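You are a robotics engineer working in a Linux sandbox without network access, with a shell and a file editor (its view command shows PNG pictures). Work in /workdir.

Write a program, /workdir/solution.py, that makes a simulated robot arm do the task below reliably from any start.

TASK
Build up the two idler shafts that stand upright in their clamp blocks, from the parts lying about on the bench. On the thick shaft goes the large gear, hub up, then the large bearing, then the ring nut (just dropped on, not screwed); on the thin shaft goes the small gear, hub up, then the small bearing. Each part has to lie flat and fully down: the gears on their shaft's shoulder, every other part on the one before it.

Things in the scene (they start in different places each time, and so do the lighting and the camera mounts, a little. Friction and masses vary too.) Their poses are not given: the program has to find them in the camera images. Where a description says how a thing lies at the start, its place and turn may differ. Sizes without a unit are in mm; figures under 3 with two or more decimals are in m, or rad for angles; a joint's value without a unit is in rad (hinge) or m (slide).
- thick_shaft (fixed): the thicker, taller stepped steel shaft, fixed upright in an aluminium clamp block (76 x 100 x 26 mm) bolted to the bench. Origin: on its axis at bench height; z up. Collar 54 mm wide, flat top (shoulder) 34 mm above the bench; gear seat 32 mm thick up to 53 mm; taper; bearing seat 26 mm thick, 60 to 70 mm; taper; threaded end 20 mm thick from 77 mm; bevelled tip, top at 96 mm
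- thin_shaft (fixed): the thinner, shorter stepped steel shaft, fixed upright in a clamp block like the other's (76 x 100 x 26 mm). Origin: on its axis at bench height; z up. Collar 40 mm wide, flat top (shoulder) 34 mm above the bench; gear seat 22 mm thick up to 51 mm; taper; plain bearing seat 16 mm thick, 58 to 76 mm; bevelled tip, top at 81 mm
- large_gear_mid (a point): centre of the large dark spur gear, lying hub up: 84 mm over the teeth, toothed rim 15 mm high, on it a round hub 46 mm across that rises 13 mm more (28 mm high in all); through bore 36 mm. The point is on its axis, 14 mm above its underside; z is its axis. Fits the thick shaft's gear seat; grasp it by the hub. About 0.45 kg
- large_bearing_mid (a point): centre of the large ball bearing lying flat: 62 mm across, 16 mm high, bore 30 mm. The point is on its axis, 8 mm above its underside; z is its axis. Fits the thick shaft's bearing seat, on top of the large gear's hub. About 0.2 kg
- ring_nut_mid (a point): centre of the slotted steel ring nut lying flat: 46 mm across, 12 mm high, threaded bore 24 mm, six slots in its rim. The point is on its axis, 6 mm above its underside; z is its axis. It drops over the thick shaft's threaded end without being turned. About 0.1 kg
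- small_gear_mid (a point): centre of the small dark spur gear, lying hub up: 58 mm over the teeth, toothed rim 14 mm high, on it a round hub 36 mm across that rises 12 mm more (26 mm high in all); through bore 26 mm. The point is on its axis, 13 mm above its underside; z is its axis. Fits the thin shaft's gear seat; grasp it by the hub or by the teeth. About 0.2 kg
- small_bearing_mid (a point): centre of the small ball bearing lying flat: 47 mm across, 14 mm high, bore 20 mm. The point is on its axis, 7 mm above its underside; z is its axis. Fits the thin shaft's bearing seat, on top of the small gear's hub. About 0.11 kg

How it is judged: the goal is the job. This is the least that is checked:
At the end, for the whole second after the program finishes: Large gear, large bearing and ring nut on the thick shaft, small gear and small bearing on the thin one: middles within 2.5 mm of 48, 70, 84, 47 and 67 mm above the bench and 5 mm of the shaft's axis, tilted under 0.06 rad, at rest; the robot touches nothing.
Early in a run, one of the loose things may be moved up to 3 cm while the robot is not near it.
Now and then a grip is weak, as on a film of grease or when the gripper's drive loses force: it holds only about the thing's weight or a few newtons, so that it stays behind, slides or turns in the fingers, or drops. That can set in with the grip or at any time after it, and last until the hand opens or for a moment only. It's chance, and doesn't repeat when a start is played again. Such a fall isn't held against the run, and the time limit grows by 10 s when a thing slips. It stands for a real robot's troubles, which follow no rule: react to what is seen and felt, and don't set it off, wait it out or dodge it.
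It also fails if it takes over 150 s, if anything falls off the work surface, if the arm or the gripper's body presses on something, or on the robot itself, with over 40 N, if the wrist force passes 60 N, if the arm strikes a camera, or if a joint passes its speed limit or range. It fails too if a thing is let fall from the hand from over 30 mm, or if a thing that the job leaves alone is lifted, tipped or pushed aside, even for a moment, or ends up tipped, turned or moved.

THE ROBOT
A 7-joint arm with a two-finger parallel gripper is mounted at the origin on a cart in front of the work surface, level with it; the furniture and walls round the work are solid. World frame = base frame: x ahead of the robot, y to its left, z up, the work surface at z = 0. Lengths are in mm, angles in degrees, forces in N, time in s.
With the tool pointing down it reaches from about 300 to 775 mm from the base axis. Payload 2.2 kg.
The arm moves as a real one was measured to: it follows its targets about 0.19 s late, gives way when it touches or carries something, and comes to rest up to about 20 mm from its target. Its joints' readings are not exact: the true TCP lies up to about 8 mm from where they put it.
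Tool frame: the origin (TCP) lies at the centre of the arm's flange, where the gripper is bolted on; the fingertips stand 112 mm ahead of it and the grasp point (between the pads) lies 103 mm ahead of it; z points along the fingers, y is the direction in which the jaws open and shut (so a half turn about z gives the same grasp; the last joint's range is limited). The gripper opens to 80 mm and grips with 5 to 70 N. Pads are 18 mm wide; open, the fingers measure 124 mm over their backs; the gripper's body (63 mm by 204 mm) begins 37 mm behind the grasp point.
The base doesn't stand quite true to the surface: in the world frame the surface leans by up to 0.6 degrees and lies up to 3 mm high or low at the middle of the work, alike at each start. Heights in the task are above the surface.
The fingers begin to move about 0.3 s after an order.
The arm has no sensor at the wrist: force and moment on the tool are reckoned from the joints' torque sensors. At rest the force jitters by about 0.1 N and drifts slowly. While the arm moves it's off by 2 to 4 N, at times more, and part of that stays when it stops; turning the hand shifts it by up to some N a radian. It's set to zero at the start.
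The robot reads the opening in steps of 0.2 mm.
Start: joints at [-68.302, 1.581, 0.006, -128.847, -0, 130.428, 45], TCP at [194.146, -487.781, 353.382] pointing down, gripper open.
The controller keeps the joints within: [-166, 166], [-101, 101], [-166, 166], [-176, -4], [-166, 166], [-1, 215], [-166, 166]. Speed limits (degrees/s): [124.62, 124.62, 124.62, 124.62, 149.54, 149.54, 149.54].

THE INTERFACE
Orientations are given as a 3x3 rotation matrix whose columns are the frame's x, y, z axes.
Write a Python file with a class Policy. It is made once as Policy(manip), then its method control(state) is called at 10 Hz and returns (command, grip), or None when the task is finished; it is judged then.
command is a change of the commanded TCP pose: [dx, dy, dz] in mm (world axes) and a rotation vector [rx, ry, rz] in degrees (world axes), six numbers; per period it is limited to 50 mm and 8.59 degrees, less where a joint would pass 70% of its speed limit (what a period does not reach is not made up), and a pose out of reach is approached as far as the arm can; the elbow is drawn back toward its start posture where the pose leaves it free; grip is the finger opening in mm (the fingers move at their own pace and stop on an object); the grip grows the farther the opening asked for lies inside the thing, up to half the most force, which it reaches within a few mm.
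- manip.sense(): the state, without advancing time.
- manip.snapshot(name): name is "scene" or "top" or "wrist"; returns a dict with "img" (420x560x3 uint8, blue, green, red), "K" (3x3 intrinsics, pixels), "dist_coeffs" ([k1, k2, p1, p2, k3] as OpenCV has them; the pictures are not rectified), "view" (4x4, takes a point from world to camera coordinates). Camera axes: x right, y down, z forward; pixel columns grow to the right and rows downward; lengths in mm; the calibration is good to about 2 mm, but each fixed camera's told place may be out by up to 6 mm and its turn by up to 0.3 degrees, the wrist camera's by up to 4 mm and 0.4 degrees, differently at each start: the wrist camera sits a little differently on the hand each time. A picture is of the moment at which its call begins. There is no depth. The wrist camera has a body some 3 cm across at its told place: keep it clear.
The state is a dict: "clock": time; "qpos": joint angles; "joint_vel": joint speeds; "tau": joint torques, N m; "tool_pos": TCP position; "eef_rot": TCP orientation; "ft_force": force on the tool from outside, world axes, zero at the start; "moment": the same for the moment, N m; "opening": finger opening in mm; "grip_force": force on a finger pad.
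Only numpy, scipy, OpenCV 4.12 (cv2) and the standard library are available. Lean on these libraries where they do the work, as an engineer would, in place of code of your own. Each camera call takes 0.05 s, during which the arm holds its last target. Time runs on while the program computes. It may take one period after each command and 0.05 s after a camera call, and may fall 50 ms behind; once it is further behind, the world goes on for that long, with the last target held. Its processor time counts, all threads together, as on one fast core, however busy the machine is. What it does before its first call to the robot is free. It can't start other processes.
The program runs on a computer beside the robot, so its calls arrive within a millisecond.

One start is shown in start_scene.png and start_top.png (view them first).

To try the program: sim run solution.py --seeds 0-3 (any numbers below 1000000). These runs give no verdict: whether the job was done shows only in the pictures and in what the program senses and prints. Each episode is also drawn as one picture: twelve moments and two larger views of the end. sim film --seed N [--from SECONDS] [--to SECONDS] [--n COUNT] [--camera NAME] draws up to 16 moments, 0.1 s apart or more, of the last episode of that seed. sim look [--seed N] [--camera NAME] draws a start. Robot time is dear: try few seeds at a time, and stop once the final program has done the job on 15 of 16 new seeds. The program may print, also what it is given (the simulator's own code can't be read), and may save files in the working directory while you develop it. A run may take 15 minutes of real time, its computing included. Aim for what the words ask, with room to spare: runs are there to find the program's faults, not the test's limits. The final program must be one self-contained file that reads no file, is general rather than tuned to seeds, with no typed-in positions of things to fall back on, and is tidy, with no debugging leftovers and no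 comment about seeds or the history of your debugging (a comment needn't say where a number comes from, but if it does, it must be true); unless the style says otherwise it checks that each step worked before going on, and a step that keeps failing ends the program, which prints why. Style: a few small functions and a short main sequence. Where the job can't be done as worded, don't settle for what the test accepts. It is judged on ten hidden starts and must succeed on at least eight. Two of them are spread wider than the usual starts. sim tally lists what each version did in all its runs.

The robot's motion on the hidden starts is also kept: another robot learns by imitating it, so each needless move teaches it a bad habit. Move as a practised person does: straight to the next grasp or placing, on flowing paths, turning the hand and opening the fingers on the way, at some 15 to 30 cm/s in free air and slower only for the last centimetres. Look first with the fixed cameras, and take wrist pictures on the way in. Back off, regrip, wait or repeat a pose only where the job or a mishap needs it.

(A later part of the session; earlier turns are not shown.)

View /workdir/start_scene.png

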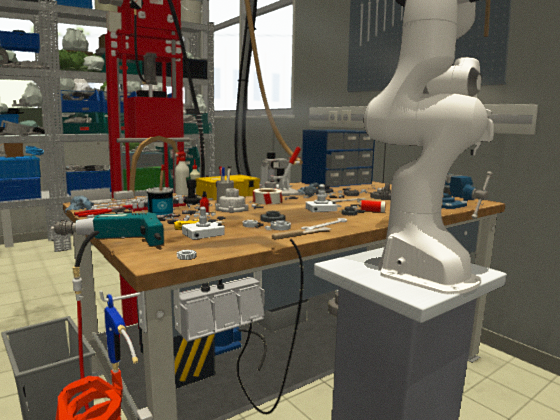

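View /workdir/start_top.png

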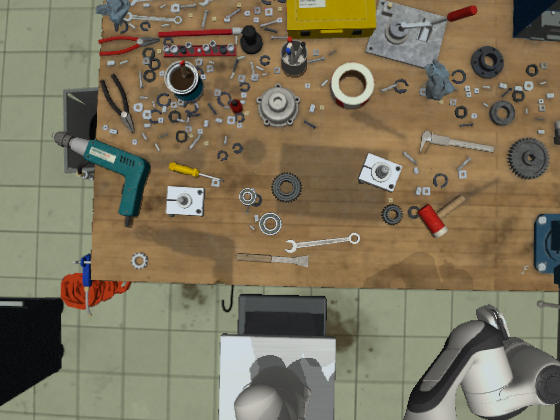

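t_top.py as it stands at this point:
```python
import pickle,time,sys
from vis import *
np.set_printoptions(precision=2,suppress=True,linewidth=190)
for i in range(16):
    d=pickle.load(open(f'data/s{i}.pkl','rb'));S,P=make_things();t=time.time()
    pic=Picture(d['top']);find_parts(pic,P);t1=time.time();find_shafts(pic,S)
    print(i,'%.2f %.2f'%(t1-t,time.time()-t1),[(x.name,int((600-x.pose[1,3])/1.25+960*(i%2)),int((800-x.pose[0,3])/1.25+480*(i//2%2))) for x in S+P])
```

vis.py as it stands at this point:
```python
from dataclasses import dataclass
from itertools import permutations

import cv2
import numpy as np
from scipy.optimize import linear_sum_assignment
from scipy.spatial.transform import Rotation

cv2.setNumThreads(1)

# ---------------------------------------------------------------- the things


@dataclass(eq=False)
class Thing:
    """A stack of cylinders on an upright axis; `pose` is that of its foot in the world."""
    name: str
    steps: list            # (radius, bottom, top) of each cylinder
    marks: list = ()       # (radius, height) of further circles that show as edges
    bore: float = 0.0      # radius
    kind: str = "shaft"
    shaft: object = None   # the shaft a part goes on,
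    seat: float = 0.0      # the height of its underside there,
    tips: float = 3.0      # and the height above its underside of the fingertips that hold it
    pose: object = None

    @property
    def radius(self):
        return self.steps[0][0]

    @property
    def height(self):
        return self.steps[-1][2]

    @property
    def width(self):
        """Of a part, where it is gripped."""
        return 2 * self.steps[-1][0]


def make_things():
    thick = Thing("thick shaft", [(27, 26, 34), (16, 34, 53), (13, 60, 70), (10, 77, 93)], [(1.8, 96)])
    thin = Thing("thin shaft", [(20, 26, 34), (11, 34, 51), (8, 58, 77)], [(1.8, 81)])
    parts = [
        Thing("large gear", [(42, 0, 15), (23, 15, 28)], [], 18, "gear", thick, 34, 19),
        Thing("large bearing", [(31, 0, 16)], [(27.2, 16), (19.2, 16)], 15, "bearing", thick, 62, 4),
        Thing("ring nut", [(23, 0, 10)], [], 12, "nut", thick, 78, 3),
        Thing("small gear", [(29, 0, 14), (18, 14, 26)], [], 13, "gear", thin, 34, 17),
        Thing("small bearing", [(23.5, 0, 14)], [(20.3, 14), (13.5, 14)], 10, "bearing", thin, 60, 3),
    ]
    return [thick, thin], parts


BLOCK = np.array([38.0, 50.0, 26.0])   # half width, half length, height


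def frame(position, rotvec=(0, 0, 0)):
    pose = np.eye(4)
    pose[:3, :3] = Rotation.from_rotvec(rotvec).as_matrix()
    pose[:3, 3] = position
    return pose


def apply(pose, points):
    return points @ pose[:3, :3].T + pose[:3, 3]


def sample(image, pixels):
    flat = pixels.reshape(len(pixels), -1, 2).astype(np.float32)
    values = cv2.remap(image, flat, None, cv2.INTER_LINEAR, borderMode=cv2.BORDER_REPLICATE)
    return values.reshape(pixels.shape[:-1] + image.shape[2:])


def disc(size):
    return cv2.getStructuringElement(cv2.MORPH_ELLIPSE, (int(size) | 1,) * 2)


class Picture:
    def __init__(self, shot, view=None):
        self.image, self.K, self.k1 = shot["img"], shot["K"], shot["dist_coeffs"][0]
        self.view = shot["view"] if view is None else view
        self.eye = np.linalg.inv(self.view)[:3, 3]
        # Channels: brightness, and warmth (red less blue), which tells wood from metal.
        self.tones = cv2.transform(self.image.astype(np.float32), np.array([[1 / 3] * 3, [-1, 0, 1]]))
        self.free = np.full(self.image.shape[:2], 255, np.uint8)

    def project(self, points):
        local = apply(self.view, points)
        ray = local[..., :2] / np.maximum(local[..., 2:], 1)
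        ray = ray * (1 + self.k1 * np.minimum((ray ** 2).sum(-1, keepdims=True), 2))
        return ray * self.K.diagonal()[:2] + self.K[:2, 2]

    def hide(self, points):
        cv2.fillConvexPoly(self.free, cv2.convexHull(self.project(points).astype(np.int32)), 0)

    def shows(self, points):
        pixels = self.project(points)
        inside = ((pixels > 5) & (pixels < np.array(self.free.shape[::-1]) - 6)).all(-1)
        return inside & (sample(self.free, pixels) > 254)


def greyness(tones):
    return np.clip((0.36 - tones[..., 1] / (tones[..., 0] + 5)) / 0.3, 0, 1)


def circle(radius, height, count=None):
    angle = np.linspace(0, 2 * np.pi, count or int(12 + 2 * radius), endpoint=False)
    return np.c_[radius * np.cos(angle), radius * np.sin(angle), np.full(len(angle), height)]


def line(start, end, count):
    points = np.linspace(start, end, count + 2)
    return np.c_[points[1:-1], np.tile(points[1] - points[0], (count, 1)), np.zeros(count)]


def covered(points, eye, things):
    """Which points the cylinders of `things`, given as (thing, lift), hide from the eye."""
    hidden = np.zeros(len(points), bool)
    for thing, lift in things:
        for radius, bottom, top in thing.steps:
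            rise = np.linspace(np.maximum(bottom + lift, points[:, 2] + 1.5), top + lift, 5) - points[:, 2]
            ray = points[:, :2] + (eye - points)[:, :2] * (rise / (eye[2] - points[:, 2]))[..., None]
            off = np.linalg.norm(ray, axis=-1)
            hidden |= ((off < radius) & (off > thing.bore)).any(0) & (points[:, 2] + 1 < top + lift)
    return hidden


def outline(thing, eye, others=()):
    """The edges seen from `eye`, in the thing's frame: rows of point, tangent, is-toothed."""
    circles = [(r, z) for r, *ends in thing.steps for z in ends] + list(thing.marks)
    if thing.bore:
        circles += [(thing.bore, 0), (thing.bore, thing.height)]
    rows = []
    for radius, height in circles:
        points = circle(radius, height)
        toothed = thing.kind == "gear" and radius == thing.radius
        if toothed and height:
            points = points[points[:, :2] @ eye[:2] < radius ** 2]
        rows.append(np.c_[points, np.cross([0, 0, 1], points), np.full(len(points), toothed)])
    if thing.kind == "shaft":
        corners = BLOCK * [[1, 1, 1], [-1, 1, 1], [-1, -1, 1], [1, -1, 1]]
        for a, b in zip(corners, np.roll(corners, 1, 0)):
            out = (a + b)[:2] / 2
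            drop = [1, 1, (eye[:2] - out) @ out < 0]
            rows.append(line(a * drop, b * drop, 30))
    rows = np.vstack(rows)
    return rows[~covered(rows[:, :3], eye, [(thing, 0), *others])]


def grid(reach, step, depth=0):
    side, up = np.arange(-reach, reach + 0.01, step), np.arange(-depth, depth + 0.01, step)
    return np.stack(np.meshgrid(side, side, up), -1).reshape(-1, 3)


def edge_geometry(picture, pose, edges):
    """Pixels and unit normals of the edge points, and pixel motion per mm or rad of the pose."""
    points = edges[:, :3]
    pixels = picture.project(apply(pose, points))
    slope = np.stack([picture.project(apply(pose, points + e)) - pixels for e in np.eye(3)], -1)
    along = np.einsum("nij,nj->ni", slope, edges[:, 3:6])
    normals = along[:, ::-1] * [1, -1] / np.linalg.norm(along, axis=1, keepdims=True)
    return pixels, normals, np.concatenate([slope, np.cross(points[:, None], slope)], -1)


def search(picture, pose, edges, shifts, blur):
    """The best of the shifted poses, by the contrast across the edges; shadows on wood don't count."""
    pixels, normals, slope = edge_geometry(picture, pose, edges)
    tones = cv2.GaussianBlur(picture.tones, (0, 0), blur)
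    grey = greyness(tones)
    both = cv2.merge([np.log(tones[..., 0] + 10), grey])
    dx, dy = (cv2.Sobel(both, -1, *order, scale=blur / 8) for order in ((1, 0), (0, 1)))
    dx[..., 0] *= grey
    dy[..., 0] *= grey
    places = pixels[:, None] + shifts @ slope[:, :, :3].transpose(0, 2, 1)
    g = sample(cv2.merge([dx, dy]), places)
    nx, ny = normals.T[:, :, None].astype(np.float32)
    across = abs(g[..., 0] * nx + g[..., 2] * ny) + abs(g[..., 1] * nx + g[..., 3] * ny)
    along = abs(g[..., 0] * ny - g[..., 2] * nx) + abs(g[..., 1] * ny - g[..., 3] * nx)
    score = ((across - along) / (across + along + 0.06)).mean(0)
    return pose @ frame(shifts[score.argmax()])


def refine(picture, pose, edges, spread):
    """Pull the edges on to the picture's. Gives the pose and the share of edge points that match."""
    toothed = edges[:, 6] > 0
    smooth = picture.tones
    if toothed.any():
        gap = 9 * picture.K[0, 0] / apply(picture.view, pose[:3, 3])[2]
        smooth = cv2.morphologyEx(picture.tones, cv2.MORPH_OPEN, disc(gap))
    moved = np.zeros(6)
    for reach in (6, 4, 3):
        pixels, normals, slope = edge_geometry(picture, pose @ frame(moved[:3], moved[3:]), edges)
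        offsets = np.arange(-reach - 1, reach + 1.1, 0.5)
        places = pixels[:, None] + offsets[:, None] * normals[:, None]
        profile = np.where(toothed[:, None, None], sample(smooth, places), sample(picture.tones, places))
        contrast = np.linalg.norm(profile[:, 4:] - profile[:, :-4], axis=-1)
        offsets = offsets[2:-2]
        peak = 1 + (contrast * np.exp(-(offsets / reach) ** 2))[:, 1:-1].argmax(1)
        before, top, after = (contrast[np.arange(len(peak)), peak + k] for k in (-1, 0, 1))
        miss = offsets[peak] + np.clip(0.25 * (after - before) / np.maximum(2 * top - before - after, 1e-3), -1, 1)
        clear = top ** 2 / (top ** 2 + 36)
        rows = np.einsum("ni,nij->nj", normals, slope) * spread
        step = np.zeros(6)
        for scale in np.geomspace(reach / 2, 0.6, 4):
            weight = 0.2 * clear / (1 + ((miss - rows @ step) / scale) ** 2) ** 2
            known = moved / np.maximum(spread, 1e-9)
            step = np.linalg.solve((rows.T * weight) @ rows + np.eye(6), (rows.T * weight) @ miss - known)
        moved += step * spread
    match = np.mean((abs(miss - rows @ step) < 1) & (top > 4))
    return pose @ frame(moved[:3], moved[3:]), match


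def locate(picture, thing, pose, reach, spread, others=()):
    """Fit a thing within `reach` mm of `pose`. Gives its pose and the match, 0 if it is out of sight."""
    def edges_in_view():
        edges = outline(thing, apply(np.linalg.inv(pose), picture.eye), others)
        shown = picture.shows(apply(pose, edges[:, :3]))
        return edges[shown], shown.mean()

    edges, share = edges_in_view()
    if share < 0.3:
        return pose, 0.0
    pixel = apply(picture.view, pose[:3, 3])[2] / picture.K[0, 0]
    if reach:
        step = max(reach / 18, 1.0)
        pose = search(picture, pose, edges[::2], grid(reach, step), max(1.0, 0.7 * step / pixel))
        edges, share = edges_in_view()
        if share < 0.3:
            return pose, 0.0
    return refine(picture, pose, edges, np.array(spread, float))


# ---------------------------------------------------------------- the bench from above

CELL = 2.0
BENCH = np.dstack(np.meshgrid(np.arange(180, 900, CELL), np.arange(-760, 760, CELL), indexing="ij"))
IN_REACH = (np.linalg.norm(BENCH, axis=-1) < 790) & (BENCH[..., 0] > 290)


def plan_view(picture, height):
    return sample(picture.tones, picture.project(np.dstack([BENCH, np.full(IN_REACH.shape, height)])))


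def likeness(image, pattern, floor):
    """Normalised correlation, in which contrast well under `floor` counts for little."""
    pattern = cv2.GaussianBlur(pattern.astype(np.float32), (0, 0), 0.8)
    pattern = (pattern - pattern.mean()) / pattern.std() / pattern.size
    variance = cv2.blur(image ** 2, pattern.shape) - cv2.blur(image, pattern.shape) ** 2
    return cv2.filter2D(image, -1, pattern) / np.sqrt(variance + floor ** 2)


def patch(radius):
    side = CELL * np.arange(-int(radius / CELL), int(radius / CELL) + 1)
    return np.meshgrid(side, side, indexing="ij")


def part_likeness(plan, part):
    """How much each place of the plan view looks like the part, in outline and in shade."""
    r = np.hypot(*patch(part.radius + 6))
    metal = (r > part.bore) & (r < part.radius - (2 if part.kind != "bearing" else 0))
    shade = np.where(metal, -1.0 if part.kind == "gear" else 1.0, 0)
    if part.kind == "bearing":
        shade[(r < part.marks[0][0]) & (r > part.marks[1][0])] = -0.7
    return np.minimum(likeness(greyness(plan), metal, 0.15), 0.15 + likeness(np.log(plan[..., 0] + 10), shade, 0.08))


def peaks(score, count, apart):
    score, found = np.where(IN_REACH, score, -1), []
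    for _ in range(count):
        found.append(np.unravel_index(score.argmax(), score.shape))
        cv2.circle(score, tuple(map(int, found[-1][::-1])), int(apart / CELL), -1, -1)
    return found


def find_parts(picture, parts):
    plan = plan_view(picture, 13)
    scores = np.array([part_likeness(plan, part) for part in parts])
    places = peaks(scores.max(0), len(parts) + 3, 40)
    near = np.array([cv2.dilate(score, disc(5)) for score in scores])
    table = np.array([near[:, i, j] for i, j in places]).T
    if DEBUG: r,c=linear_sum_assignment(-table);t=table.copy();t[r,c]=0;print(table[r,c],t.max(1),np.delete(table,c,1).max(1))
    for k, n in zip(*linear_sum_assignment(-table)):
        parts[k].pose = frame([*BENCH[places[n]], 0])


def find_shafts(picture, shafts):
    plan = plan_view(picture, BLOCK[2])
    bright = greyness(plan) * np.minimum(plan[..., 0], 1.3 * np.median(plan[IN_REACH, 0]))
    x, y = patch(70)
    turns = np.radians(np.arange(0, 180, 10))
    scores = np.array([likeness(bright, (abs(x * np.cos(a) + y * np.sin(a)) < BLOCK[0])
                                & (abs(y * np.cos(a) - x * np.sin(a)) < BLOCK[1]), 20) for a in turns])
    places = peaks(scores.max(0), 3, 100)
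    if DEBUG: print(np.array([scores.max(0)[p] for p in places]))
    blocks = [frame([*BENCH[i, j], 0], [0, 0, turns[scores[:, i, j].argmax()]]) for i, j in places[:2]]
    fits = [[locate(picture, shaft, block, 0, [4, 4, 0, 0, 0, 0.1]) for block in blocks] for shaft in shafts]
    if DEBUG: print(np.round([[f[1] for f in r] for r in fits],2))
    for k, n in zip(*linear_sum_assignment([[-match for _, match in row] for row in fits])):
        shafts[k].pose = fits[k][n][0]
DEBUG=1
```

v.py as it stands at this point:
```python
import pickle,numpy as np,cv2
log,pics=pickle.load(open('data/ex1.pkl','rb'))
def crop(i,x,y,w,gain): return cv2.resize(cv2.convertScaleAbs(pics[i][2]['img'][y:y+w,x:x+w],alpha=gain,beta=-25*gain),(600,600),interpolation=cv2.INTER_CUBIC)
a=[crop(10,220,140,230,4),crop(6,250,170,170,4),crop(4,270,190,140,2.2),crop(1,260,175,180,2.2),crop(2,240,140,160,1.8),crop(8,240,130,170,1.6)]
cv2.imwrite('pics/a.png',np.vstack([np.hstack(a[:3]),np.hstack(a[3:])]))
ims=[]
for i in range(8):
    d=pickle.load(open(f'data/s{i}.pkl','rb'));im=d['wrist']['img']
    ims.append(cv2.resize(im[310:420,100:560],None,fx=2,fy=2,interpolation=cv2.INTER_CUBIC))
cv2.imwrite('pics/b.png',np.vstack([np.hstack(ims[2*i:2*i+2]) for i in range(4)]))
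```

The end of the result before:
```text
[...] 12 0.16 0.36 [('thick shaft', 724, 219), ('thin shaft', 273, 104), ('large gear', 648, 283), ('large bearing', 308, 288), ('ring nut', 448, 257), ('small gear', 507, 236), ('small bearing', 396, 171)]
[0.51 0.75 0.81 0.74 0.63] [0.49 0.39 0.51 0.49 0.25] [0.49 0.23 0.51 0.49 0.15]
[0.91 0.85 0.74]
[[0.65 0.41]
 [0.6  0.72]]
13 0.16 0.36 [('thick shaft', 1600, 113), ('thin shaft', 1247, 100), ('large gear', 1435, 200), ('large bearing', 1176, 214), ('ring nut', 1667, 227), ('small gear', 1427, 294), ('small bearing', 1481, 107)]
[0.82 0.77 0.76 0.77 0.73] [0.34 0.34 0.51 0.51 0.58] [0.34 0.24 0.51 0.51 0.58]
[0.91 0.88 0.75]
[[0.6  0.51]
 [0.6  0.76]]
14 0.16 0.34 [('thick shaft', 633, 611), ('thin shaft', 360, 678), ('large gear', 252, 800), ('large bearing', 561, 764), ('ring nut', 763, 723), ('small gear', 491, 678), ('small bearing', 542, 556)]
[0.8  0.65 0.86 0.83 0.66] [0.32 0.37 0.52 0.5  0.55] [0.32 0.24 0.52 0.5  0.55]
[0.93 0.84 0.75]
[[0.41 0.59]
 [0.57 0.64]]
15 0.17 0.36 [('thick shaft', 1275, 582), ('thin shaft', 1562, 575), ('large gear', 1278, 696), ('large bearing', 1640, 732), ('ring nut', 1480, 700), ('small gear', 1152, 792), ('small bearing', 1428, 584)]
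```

```bash
cd /workdir; cat > v.py <<'E'
import pickle,time,sys,vis
from vis import *
vis.DEBUG=0
np.set_printoptions(precision=2,suppress=True,linewidth=220)
fix={0:(246,182),1:(464,161),2:(400,256),10:(628,322)}
prof=[];crops=[];GT=[]
for i in range(16):
    d=pickle.load(open(f'data/s{i}.pkl','rb'));S,P=make_things()
    pic=Picture(d['top']);find_parts(pic,P);find_shafts(pic,S)
    if i in fix: P[4].pose=frame([800-fix[i][1]*1.25,600-fix[i][0]*1.25,0])
    GT.append([x.pose for x in S+P])
    row=[];cr=[]
    for p in S+P:
        if p.kind!='shaft': p.pose,m=locate(pic,p,p.pose,0,[3,3,0,0,0,0])
        z=34 if p.kind=='shaft' else p.steps[0][2]
        T=np.array([sample(pic.tones,pic.project(apply(p.pose,circle(r,z,60)))) for r in np.arange(0,52,2.)])
        row.append([greyness(T).mean(1),T[...,0].mean(1)/np.median(plan_view(pic,0)[IN_REACH,0])])
        x,y=np.meshgrid(np.linspace(55,-55,120),np.linspace(55,-55,120),indexing='ij')
        cr.append(sample(pic.image,pic.project(p.pose[:3,3]+np.dstack([x,y,0*x+z]))))
    prof.append(row);crops.append(np.vstack(cr))
pickle.dump(GT,open('data/gt.pkl','wb'))
prof=np.array(prof)
print(np.arange(0,52,2.))
for k,p in enumerate(S+P):
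    print(p.name);print(prof[:,k,0].mean(0));print(prof[:,k,0].std(0));print(prof[:,k,1].mean(0));print(prof[:,k,1].std(0))
cv2.imwrite('pics/a.png',np.hstack(crops))
E
python3 v.py
```

View /workdir/pics/a.png

```text
[ 0.  2.  4.  6.  8. 10. 12. 14. 16. 18. 20. 22. 24. 26. 28. 30. 32. 34. 36. 38. 40. 42. 44. 46. 48. 50.]
thick shaft
[1.   1.   1.   1.   1.   1.   1.   1.   1.   1.   1.   1.   1.   1.   1.   1.   1.   1.   1.   0.96 0.87 0.78 0.71 0.66 0.62 0.55]
[0.   0.   0.   0.   0.   0.   0.   0.   0.   0.   0.   0.   0.   0.   0.   0.   0.   0.   0.   0.02 0.03 0.04 0.03 0.03 0.03 0.04]
[0.76 0.77 0.79 0.83 0.86 0.88 0.88 0.93 1.14 1.39 1.56 1.63 1.6  1.49 1.61 1.8  1.86 1.87 1.84 1.74 1.61 1.5  1.42 1.36 1.3  1.21]
[0.2  0.19 0.17 0.15 0.12 0.11 0.1  0.08 0.08 0.1  0.12 0.11 0.1  0.08 0.09 0.13 0.13 0.12 0.12 0.11 0.1  0.09 0.08 0.08 0.07 0.06]
thin shaft
[1.   1.   1.   1.   1.   1.   1.   1.   1.   1.   1.   1.   1.   1.   1.   1.   1.   1.   1.   0.96 0.88 0.79 0.72 0.67 0.63 0.56]
[0.   0.   0.   0.   0.   0.   0.   0.   0.   0.   0.   0.   0.   0.   0.   0.   0.   0.   0.   0.02 0.03 0.04 0.04 0.04 0.04 0.05]
[0.8  0.84 0.9  0.93 0.94 1.08 1.32 1.48 1.56 1.49 1.48 1.7  1.82 1.84 1.85 1.85 1.85 1.85 1.83 1.73 1.6  1.49 1.41 1.35 1.29 1.21]
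[0.21 0.17 0.14 0.12 0.11 0.08 0.08 0.09 0.1  0.08 0.08 0.11 0.13 0.13 0.13 0.12 0.12 0.12 0.11 0.11 0.11 0.1  0.09 0.08 0.08 0.08]
large gear
[0.   0.   0.   0.02 0.03 0.03 0.05 0.1  0.32 0.8  0.99 1.   1.   1.   1.   1.   1.   1.   0.98 0.71 0.26 0.05 0.02 0.01 0.01 0.01]
[0.01 0.   0.01 0.06 0.1  0.12 0.18 0.19 0.2  0.13 0.05 0.01 0.   0.   0.   0.   0.   0.01 0.04 0.16 0.12 0.07 0.03 0.02 0.02 0.02]
[0.9  0.9  0.9  0.9  0.89 0.88 0.84 0.78 0.67 0.59 0.56 0.58 0.63 0.7  0.74 0.71 0.69 0.71 0.63 0.53 0.57 0.72 0.87 0.92 0.93 0.93]
[0.12 0.12 0.12 0.11 0.11 0.1  0.11 0.09 0.06 0.08 0.11 0.07 0.04 0.04 0.05 0.05 0.04 0.06 0.06 0.07 0.06 0.06 0.06 0.06 0.06 0.06]
large bearing
[0.   0.   0.   0.01 0.02 0.03 0.14 0.56 0.99 1.   1.   0.93 0.91 0.99 1.   0.96 0.37 0.07 0.02 0.02 0.02 0.02 0.02 0.02 0.02 0.02]
[0.01 0.01 0.01 0.02 0.06 0.07 0.11 0.1  0.02 0.   0.   0.03 0.03 0.   0.   0.03 0.1  0.06 0.03 0.03 0.03 0.03 0.03 0.04 0.03 0.04]
[0.9  0.9  0.9  0.9  0.9  0.87 0.83 0.94 1.37 1.43 1.   0.83 0.83 0.94 1.32 1.31 0.93 0.86 0.9  0.91 0.92 0.92 0.92 0.92 0.93 0.93]
[0.13 0.13 0.12 0.12 0.13 0.12 0.09 0.06 0.06 0.07 0.05 0.04 0.04 0.04 0.05 0.06 0.04 0.06 0.07 0.07 0.06 0.06 0.05 0.05 0.05 0.05]
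ring nut
[0.   0.   0.04 0.05 0.08 0.38 0.89 1.   1.   1.   0.95 0.77 0.3  0.04 0.01 0.01 0.01 0.01 0.01 0.   0.   0.01 0.01 0.01 0.01 0.01]
[0.   0.01 0.1  0.13 0.15 0.14 0.07 0.   0.   0.   0.03 0.07 0.09 0.03 0.03 0.02 0.02 0.02 0.01 0.   0.   0.01 0.02 0.02 0.03 0.03]
[0.88 0.88 0.88 0.87 0.84 0.82 1.02 1.44 1.68 1.56 1.25 1.02 0.89 0.87 0.89 0.9  0.9  0.9  0.9  0.9  0.9  0.9  0.9  0.9  0.91 0.91]
[0.09 0.08 0.09 0.11 0.13 0.11 0.05 0.06 0.08 0.08 0.07 0.07 0.07 0.08 0.07 0.07 0.07 0.07 0.07 0.07 0.06 0.07 0.07 0.07 0.07 0.07]
small gear
[0.   0.   0.   0.   0.   0.07 0.45 0.97 0.99 1.   1.   1.   0.98 0.6  0.13 0.02 0.01 0.01 0.01 0.02 0.02 0.02 0.02 0.01 0.02 0.02]
[0.   0.   0.   0.   0.01 0.1  0.22 0.06 0.02 0.   0.   0.   0.01 0.13 0.12 0.03 0.03 0.03 0.03 0.04 0.04 0.04 0.03 0.03 0.04 0.05]
[0.93 0.92 0.91 0.9  0.86 0.77 0.63 0.6  0.62 0.6  0.65 0.72 0.64 0.55 0.64 0.81 0.92 0.94 0.94 0.95 0.95 0.95 0.96 0.96 0.96 0.96]
[0.11 0.11 0.1  0.1  0.1  0.09 0.06 0.07 0.09 0.04 0.04 0.06 0.06 0.05 0.05 0.06 0.06 0.06 0.06 0.06 0.06 0.06 0.06 0.06 0.06 0.06]
small bearing
[0.   0.   0.   0.03 0.28 0.86 1.   1.   0.89 0.9  1.   0.99 0.56 0.09 0.02 0.01 0.01 0.02 0.02 0.02 0.02 0.02 0.02 0.02 0.01 0.01]
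[0.01 0.01 0.01 0.05 0.13 0.06 0.   0.   0.04 0.04 0.   0.01 0.09 0.07 0.04 0.03 0.03 0.03 0.04 0.03 0.04 0.03 0.03 0.03 0.03 0.03]
[0.95 0.95 0.92 0.88 0.87 1.14 1.4  1.08 0.87 0.87 1.09 1.3  1.02 0.9  0.93 0.95 0.96 0.96 0.96 0.96 0.96 0.96 0.96 0.96 0.96 0.95]
[0.14 0.14 0.13 0.11 0.07 0.06 0.08 0.07 0.05 0.05 0.06 0.07 0.04 0.04 0.05 0.05 0.05 0.05 0.05 0.05 0.05 0.05 0.05 0.05 0.05 0.05]
```

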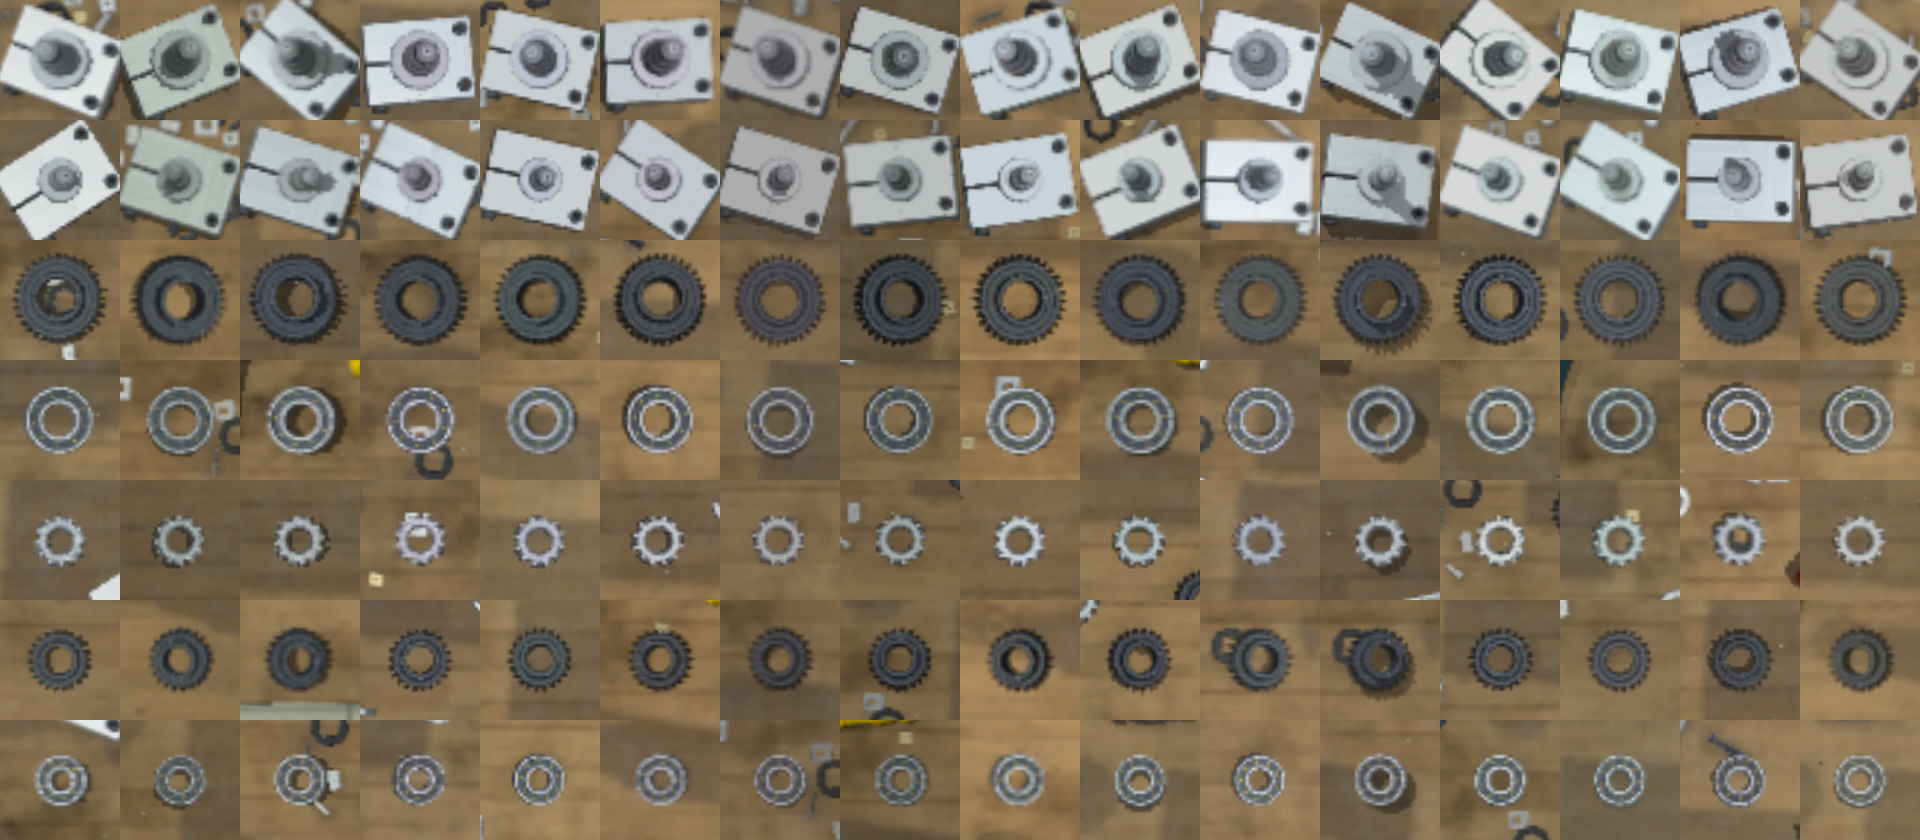

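```bash
cd /workdir; python3 - <<'E'
s=open('vis.py').read()
a=s.index('def part_likeness');b=s.index('def peaks')
s=s[:a]+'''def rings(picture, centre, radii):
    """The tones on level circles round a point, one row for each radius."""
    return sample(picture.tones, picture.project(centre + radii[:, None, None] * circle(1, 0, 40)))


def misfit(picture, part, place):
    """How far greyness and shade, from a place outward, are from those of the part lying there."""
    radii = np.arange(part.bore - 5, part.radius + 8)
    metal = (radii > part.bore - 1) & (radii < part.radius + RIM[part.kind])
    shade = np.where(metal, SHADE[part.kind], 1)
    if part.kind == "bearing":
        shade[(radii < part.marks[0][0]) & (radii > part.marks[1][0])] = SHADE["cage"]
    wanted = gaussian_filter1d(np.c_[metal, np.log(shade)], 1.5, axis=0)
    tones = rings(picture, [*place, part.steps[0][2]], radii)
    light = np.median(tones[..., 0], axis=1)
    return np.sqrt(np.mean((np.c_[greyness(tones).mean(1), np.log(light / light[-1])] - wanted) ** 2))


'''+s[b:]
s=s.replace("BLOCK = np","""SHADE = {"gear": 0.68, "bearing": 1.6, "cage": 0.85, "nut": 1.55}   # brightness against the wood
RIM = {"gear": -2.5, "bearing": 1, "nut": 0.5}                       # where the rim seems to end, from afar
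BLOCK = np""")
s=s.replace("from scipy.optimize import linear_sum_assignment","from scipy.ndimage import gaussian_filter1d")
a=s.index('def find_parts');b=s.index('def find_shafts')
s=s[:a]+'''def find_part(picture, part):
    """The pose of the part lying on the bench, or None if nothing looks like it."""
    r = np.hypot(*patch(part.radius + 6))
    ring = (r > part.bore) & (r < part.radius + RIM[part.kind])
    score = likeness(greyness(plan_view(picture, part.steps[0][2] - 3)), ring, 0.15)
    poses = [locate(picture, part, frame([*BENCH[cell], 0]), 0, [2, 2, 0, 0, 0, 0])[0] for cell in peaks(score, 6, 30)]
    misfits = [misfit(picture, part, pose[:2, 3]) for pose in poses]
    if DEBUG: print(np.sort(misfits)[:2].round(2),np.argmin(misfits),end=' ')
    return poses[np.argmin(misfits)] if min(misfits) < 0.2 else None


'''+s[b:]
a=s.index('    fits = [[locate');b=s.index('DEBUG=1')
s=s[:a]+'''    lights = [np.median(rings(picture, block[:3, 3] + [0, 0, 34], np.arange(10, 36, 2))[..., 0], axis=1) for block in blocks]
    if DEBUG: print(np.round([light.mean() / light[-2] for light in lights],2))
    # The thick shaft darkens more of its block.
    for shaft, n in zip(shafts, np.argsort([light.mean() / light[-2] for light in lights])):
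        shaft.pose = locate(picture, shaft, blocks[n], 0, [4, 4, 0, 0, 0, 0.1])[0]
'''+s[b:]
s=s.replace("    if DEBUG: print(np.array([scores.max(0)[p] for p in places]))\n","")
open('vis.py','w').write(s)
E
cat > t_top.py <<'E'
import pickle,time,sys
from vis import *
np.set_printoptions(precision=2,suppress=True,linewidth=190)
GT=pickle.load(open('data/gt.pkl','rb'))
for i in range(16):
    d=pickle.load(open(f'data/s{i}.pkl','rb'));S,P=make_things();t=time.time()
    pic=Picture(d['top'])
    for p in P: p.pose=find_part(pic,p)
    t1=time.time();find_shafts(pic,S)
    print('   ',i,'%.2f %.2f'%(t1-t,time.time()-t1),[round(float(np.linalg.norm(x.pose[:2,3]-g[:2,3]))) if x.pose is not None else None for x,g in zip(S+P,GT[i])])
E
python3 t_top.py
cat > t_w.py <<'E'
import pickle,time,sys,vis
from vis import *
vis.DEBUG=0
np.set_printoptions(precision=2,suppress=True,linewidth=190)
def draw(pic,th,pose,others=(),S=4,w=110):
    e=outline(th,apply(np.linalg.inv(pose),pic.eye),others);px=pic.project(apply(pose,e[:,:3]));ok=pic.shows(apply(pose,e[:,:3]))
    c=(px.min(0)+px.max(0))/2;w=max((px.max(0)-px.min(0)).max()/2+8,30);S=240/w
    M=np.array([[S,0,240-S*c[0]],[0,S,240-S*c[1]]]);im=cv2.warpAffine(cv2.convertScaleAbs(pic.image,alpha=1.5),M,(480,480),flags=cv2.INTER_CUBIC)
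    for p in px[ok]: cv2.circle(im,tuple(int(v*16) for v in M@[*p,1]),20,(0,0,255),-1,cv2.LINE_AA,4)
    return im
if __name__=='__main__':
  log,pics=pickle.load(open('data/ex1.pkl','rb'));GT=pickle.load(open('data/gt.pkl','rb'))[0]
  S,P=make_things();T=dict(zip('thick thin lg lb nut sg sb'.split(),zip(S+P,GT)));ims=[]
  for tag,st,shot in pics[:12]:
    th,g=T.get(tag,T['lg']);t=time.time();pic=Picture(shot)
    pose,m=locate(pic,th,g,35,[5,5,6,0,0,.05*(th.kind=='shaft')]);t=time.time()-t
    pose,m=locate(pic,th,pose,0,[5,5,6,0,0,.05*(th.kind=='shaft')])
    print(tag,g[:3,3],pose[:3,3],'%.2f %.3f'%(m,t));ims.append(draw(pic,th,pose))
  cv2.imwrite('pics/a.png',np.vstack([np.hstack(ims[4*i:4*i+4]) for i in range(3)]))
E
python3 t_w.py
```

View /workdir/pics/a.png

```text
[0.21 0.35] 0 [0.08 0.33] 0 [0.12 0.27] 0 [0.1 0.3] 0 [0.13 0.26] 1 [0.87 0.72]
    0 0.40 0.44 [0, 0, None, 0, 1, 2, 2]
[0.18 0.32] 0 [0.08 0.34] 0 [0.12 0.23] 0 [0.13 0.3 ] 0 [0.1  0.26] 0 [0.74 0.87]
    1 0.36 0.41 [0, 0, 4, 1, 3, 2, 2]
[0.17 0.34] 0 [0.19 0.3 ] 0 [0.15 0.27] 0 [0.2  0.28] 0 [0.12 0.28] 1 [0.89 0.71]
    2 0.37 0.43 [0, 0, 6, 2, 1, 3, 1]
[0.14 0.32] 0 [0.12 0.34] 0 [0.15 0.28] 1 [0.09 0.28] 0 [0.1  0.27] 0 [0.76 0.87]
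    3 0.37 0.44 [0, 0, 4, 1, 2, 0, 1]
[0.18 0.32] 0 [0.11 0.26] 0 [0.14 0.27] 0 [0.11 0.28] 0 [0.14 0.25] 0 [0.91 0.8 ]
    4 0.37 0.43 [0, 0, 3, 1, 1, 0, 0]
[0.17 0.31] 0 [0.11 0.32] 0 [0.14 0.26] 0 [0.16 0.31] 0 [0.12 0.3 ] 0 [0.78 0.91]
    5 0.37 0.42 [0, 0, 3, 2, 1, 2, 2]
[0.14 0.33] 0 [0.09 0.33] 0 [0.15 0.25] 0 [0.11 0.3 ] 0 [0.09 0.27] 0 [0.92 0.8 ]
    6 0.37 0.43 [0, 0, 1, 1, 1, 4, 1]
[0.18 0.32] 0 [0.1  0.35] 0 [0.16 0.26] 0 [0.16 0.29] 0 [0.11 0.29] 0 [0.76 0.86]
    7 0.37 0.42 [0, 0, 2, 1, 0, 2, 0]
[0.17 0.34] 0 [0.08 0.32] 0 [0.13 0.27] 0 [0.22 0.29] 0 [0.09 0.3 ] 0 [0.92 0.8 ]
    8 0.37 0.43 [0, 0, 2, 1, 1, None, 1]
[0.13 0.35] 0 [0.1  0.34] 0 [0.15 0.28] 0 [0.18 0.3 ] 0 [0.12 0.28] 0 [0.74 0.86]
    9 0.37 0.42 [0, 0, 3, 1, 2, 1, 1]
[0.14 0.32] 0 [0.11 0.31] 0 [0.12 0.25] 0 [0.17 0.3 ] 0 [0.12 0.24] 1 [0.75 0.84]
    10 0.37 0.44 [0, 0, 4, 0, 1, 4, 1]
[0.15 0.36] 0 [0.16 0.29] 0 [0.15 0.28] 0 [0.2 0.3] 0 [0.17 0.24] 0 [0.91 0.79]
    11 0.37 0.42 [0, 0, 5, 1, 3, None, 1]
[0.14 0.32] 0 [0.09 0.32] 0 [0.12 0.24] 1 [0.12 0.36] 0 [0.11 0.29] 0 [0.81 0.9 ]
    12 0.37 0.44 [0, 0, 2, 0, 0, 3, 0]
[0.15 0.34] 0 [0.13 0.32] 0 [0.12 0.27] 0 [0.11 0.34] 0 [0.13 0.27] 0 [0.75 0.88]
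    13 0.39 0.44 [0, 0, 3, 1, 1, 2, 0]
[0.18 0.31] 0 [0.1  0.31] 0 [0.25 0.28] 0 [0.12 0.3 ] 0 [0.12 0.29] 0 [0.76 0.89]
    14 0.36 0.42 [0, 0, 3, 1, None, 3, 0]
[0.13 0.33] 0 [0.1  0.31] 0 [0.12 0.27] 0 [0.13 0.29] 0 [0.1  0.28] 0 [0.93 0.83]
    15 0.37 0.42 [0, 0, 2, 1, 1, 2, 0]
lb [ 484. -222.    0.] [ 475.78 -229.27    1.07] 0.93 0.033
lb [ 484. -222.    0.] [ 477.62 -227.99    0.77] 0.80 0.030
thin [ 569.31 -131.02    0.  ] [ 561.17 -140.18   -0.89] 0.72 0.029
nut [624. -44.   0.] [617.59 -52.94   3.75] 0.79 0.020
nut [624. -44.   0.] [618.54 -51.15   3.44] 0.62 0.022
sg [432.  -6.   0.] [423.77 -10.41  -2.5 ] 0.39 0.033
sg [432.  -6.   0.] [424.53  -8.47  -3.43] 0.26 0.048
sb [572.5 292.5   0. ] [567.47 284.85  -0.12] 0.93 0.030
thick [659.53 269.11   0.  ] [655.33 260.93  -0.73] 0.61 0.036
lg [530.  74.   0.] [524.39  69.62  -2.29] 0.46 0.039
lg [530.  74.   0.] [525.35  71.74  -1.72] 0.33 0.053
g60 [530.  74.   0.] [525.48  71.42  -1.93] 0.35 0.054
```

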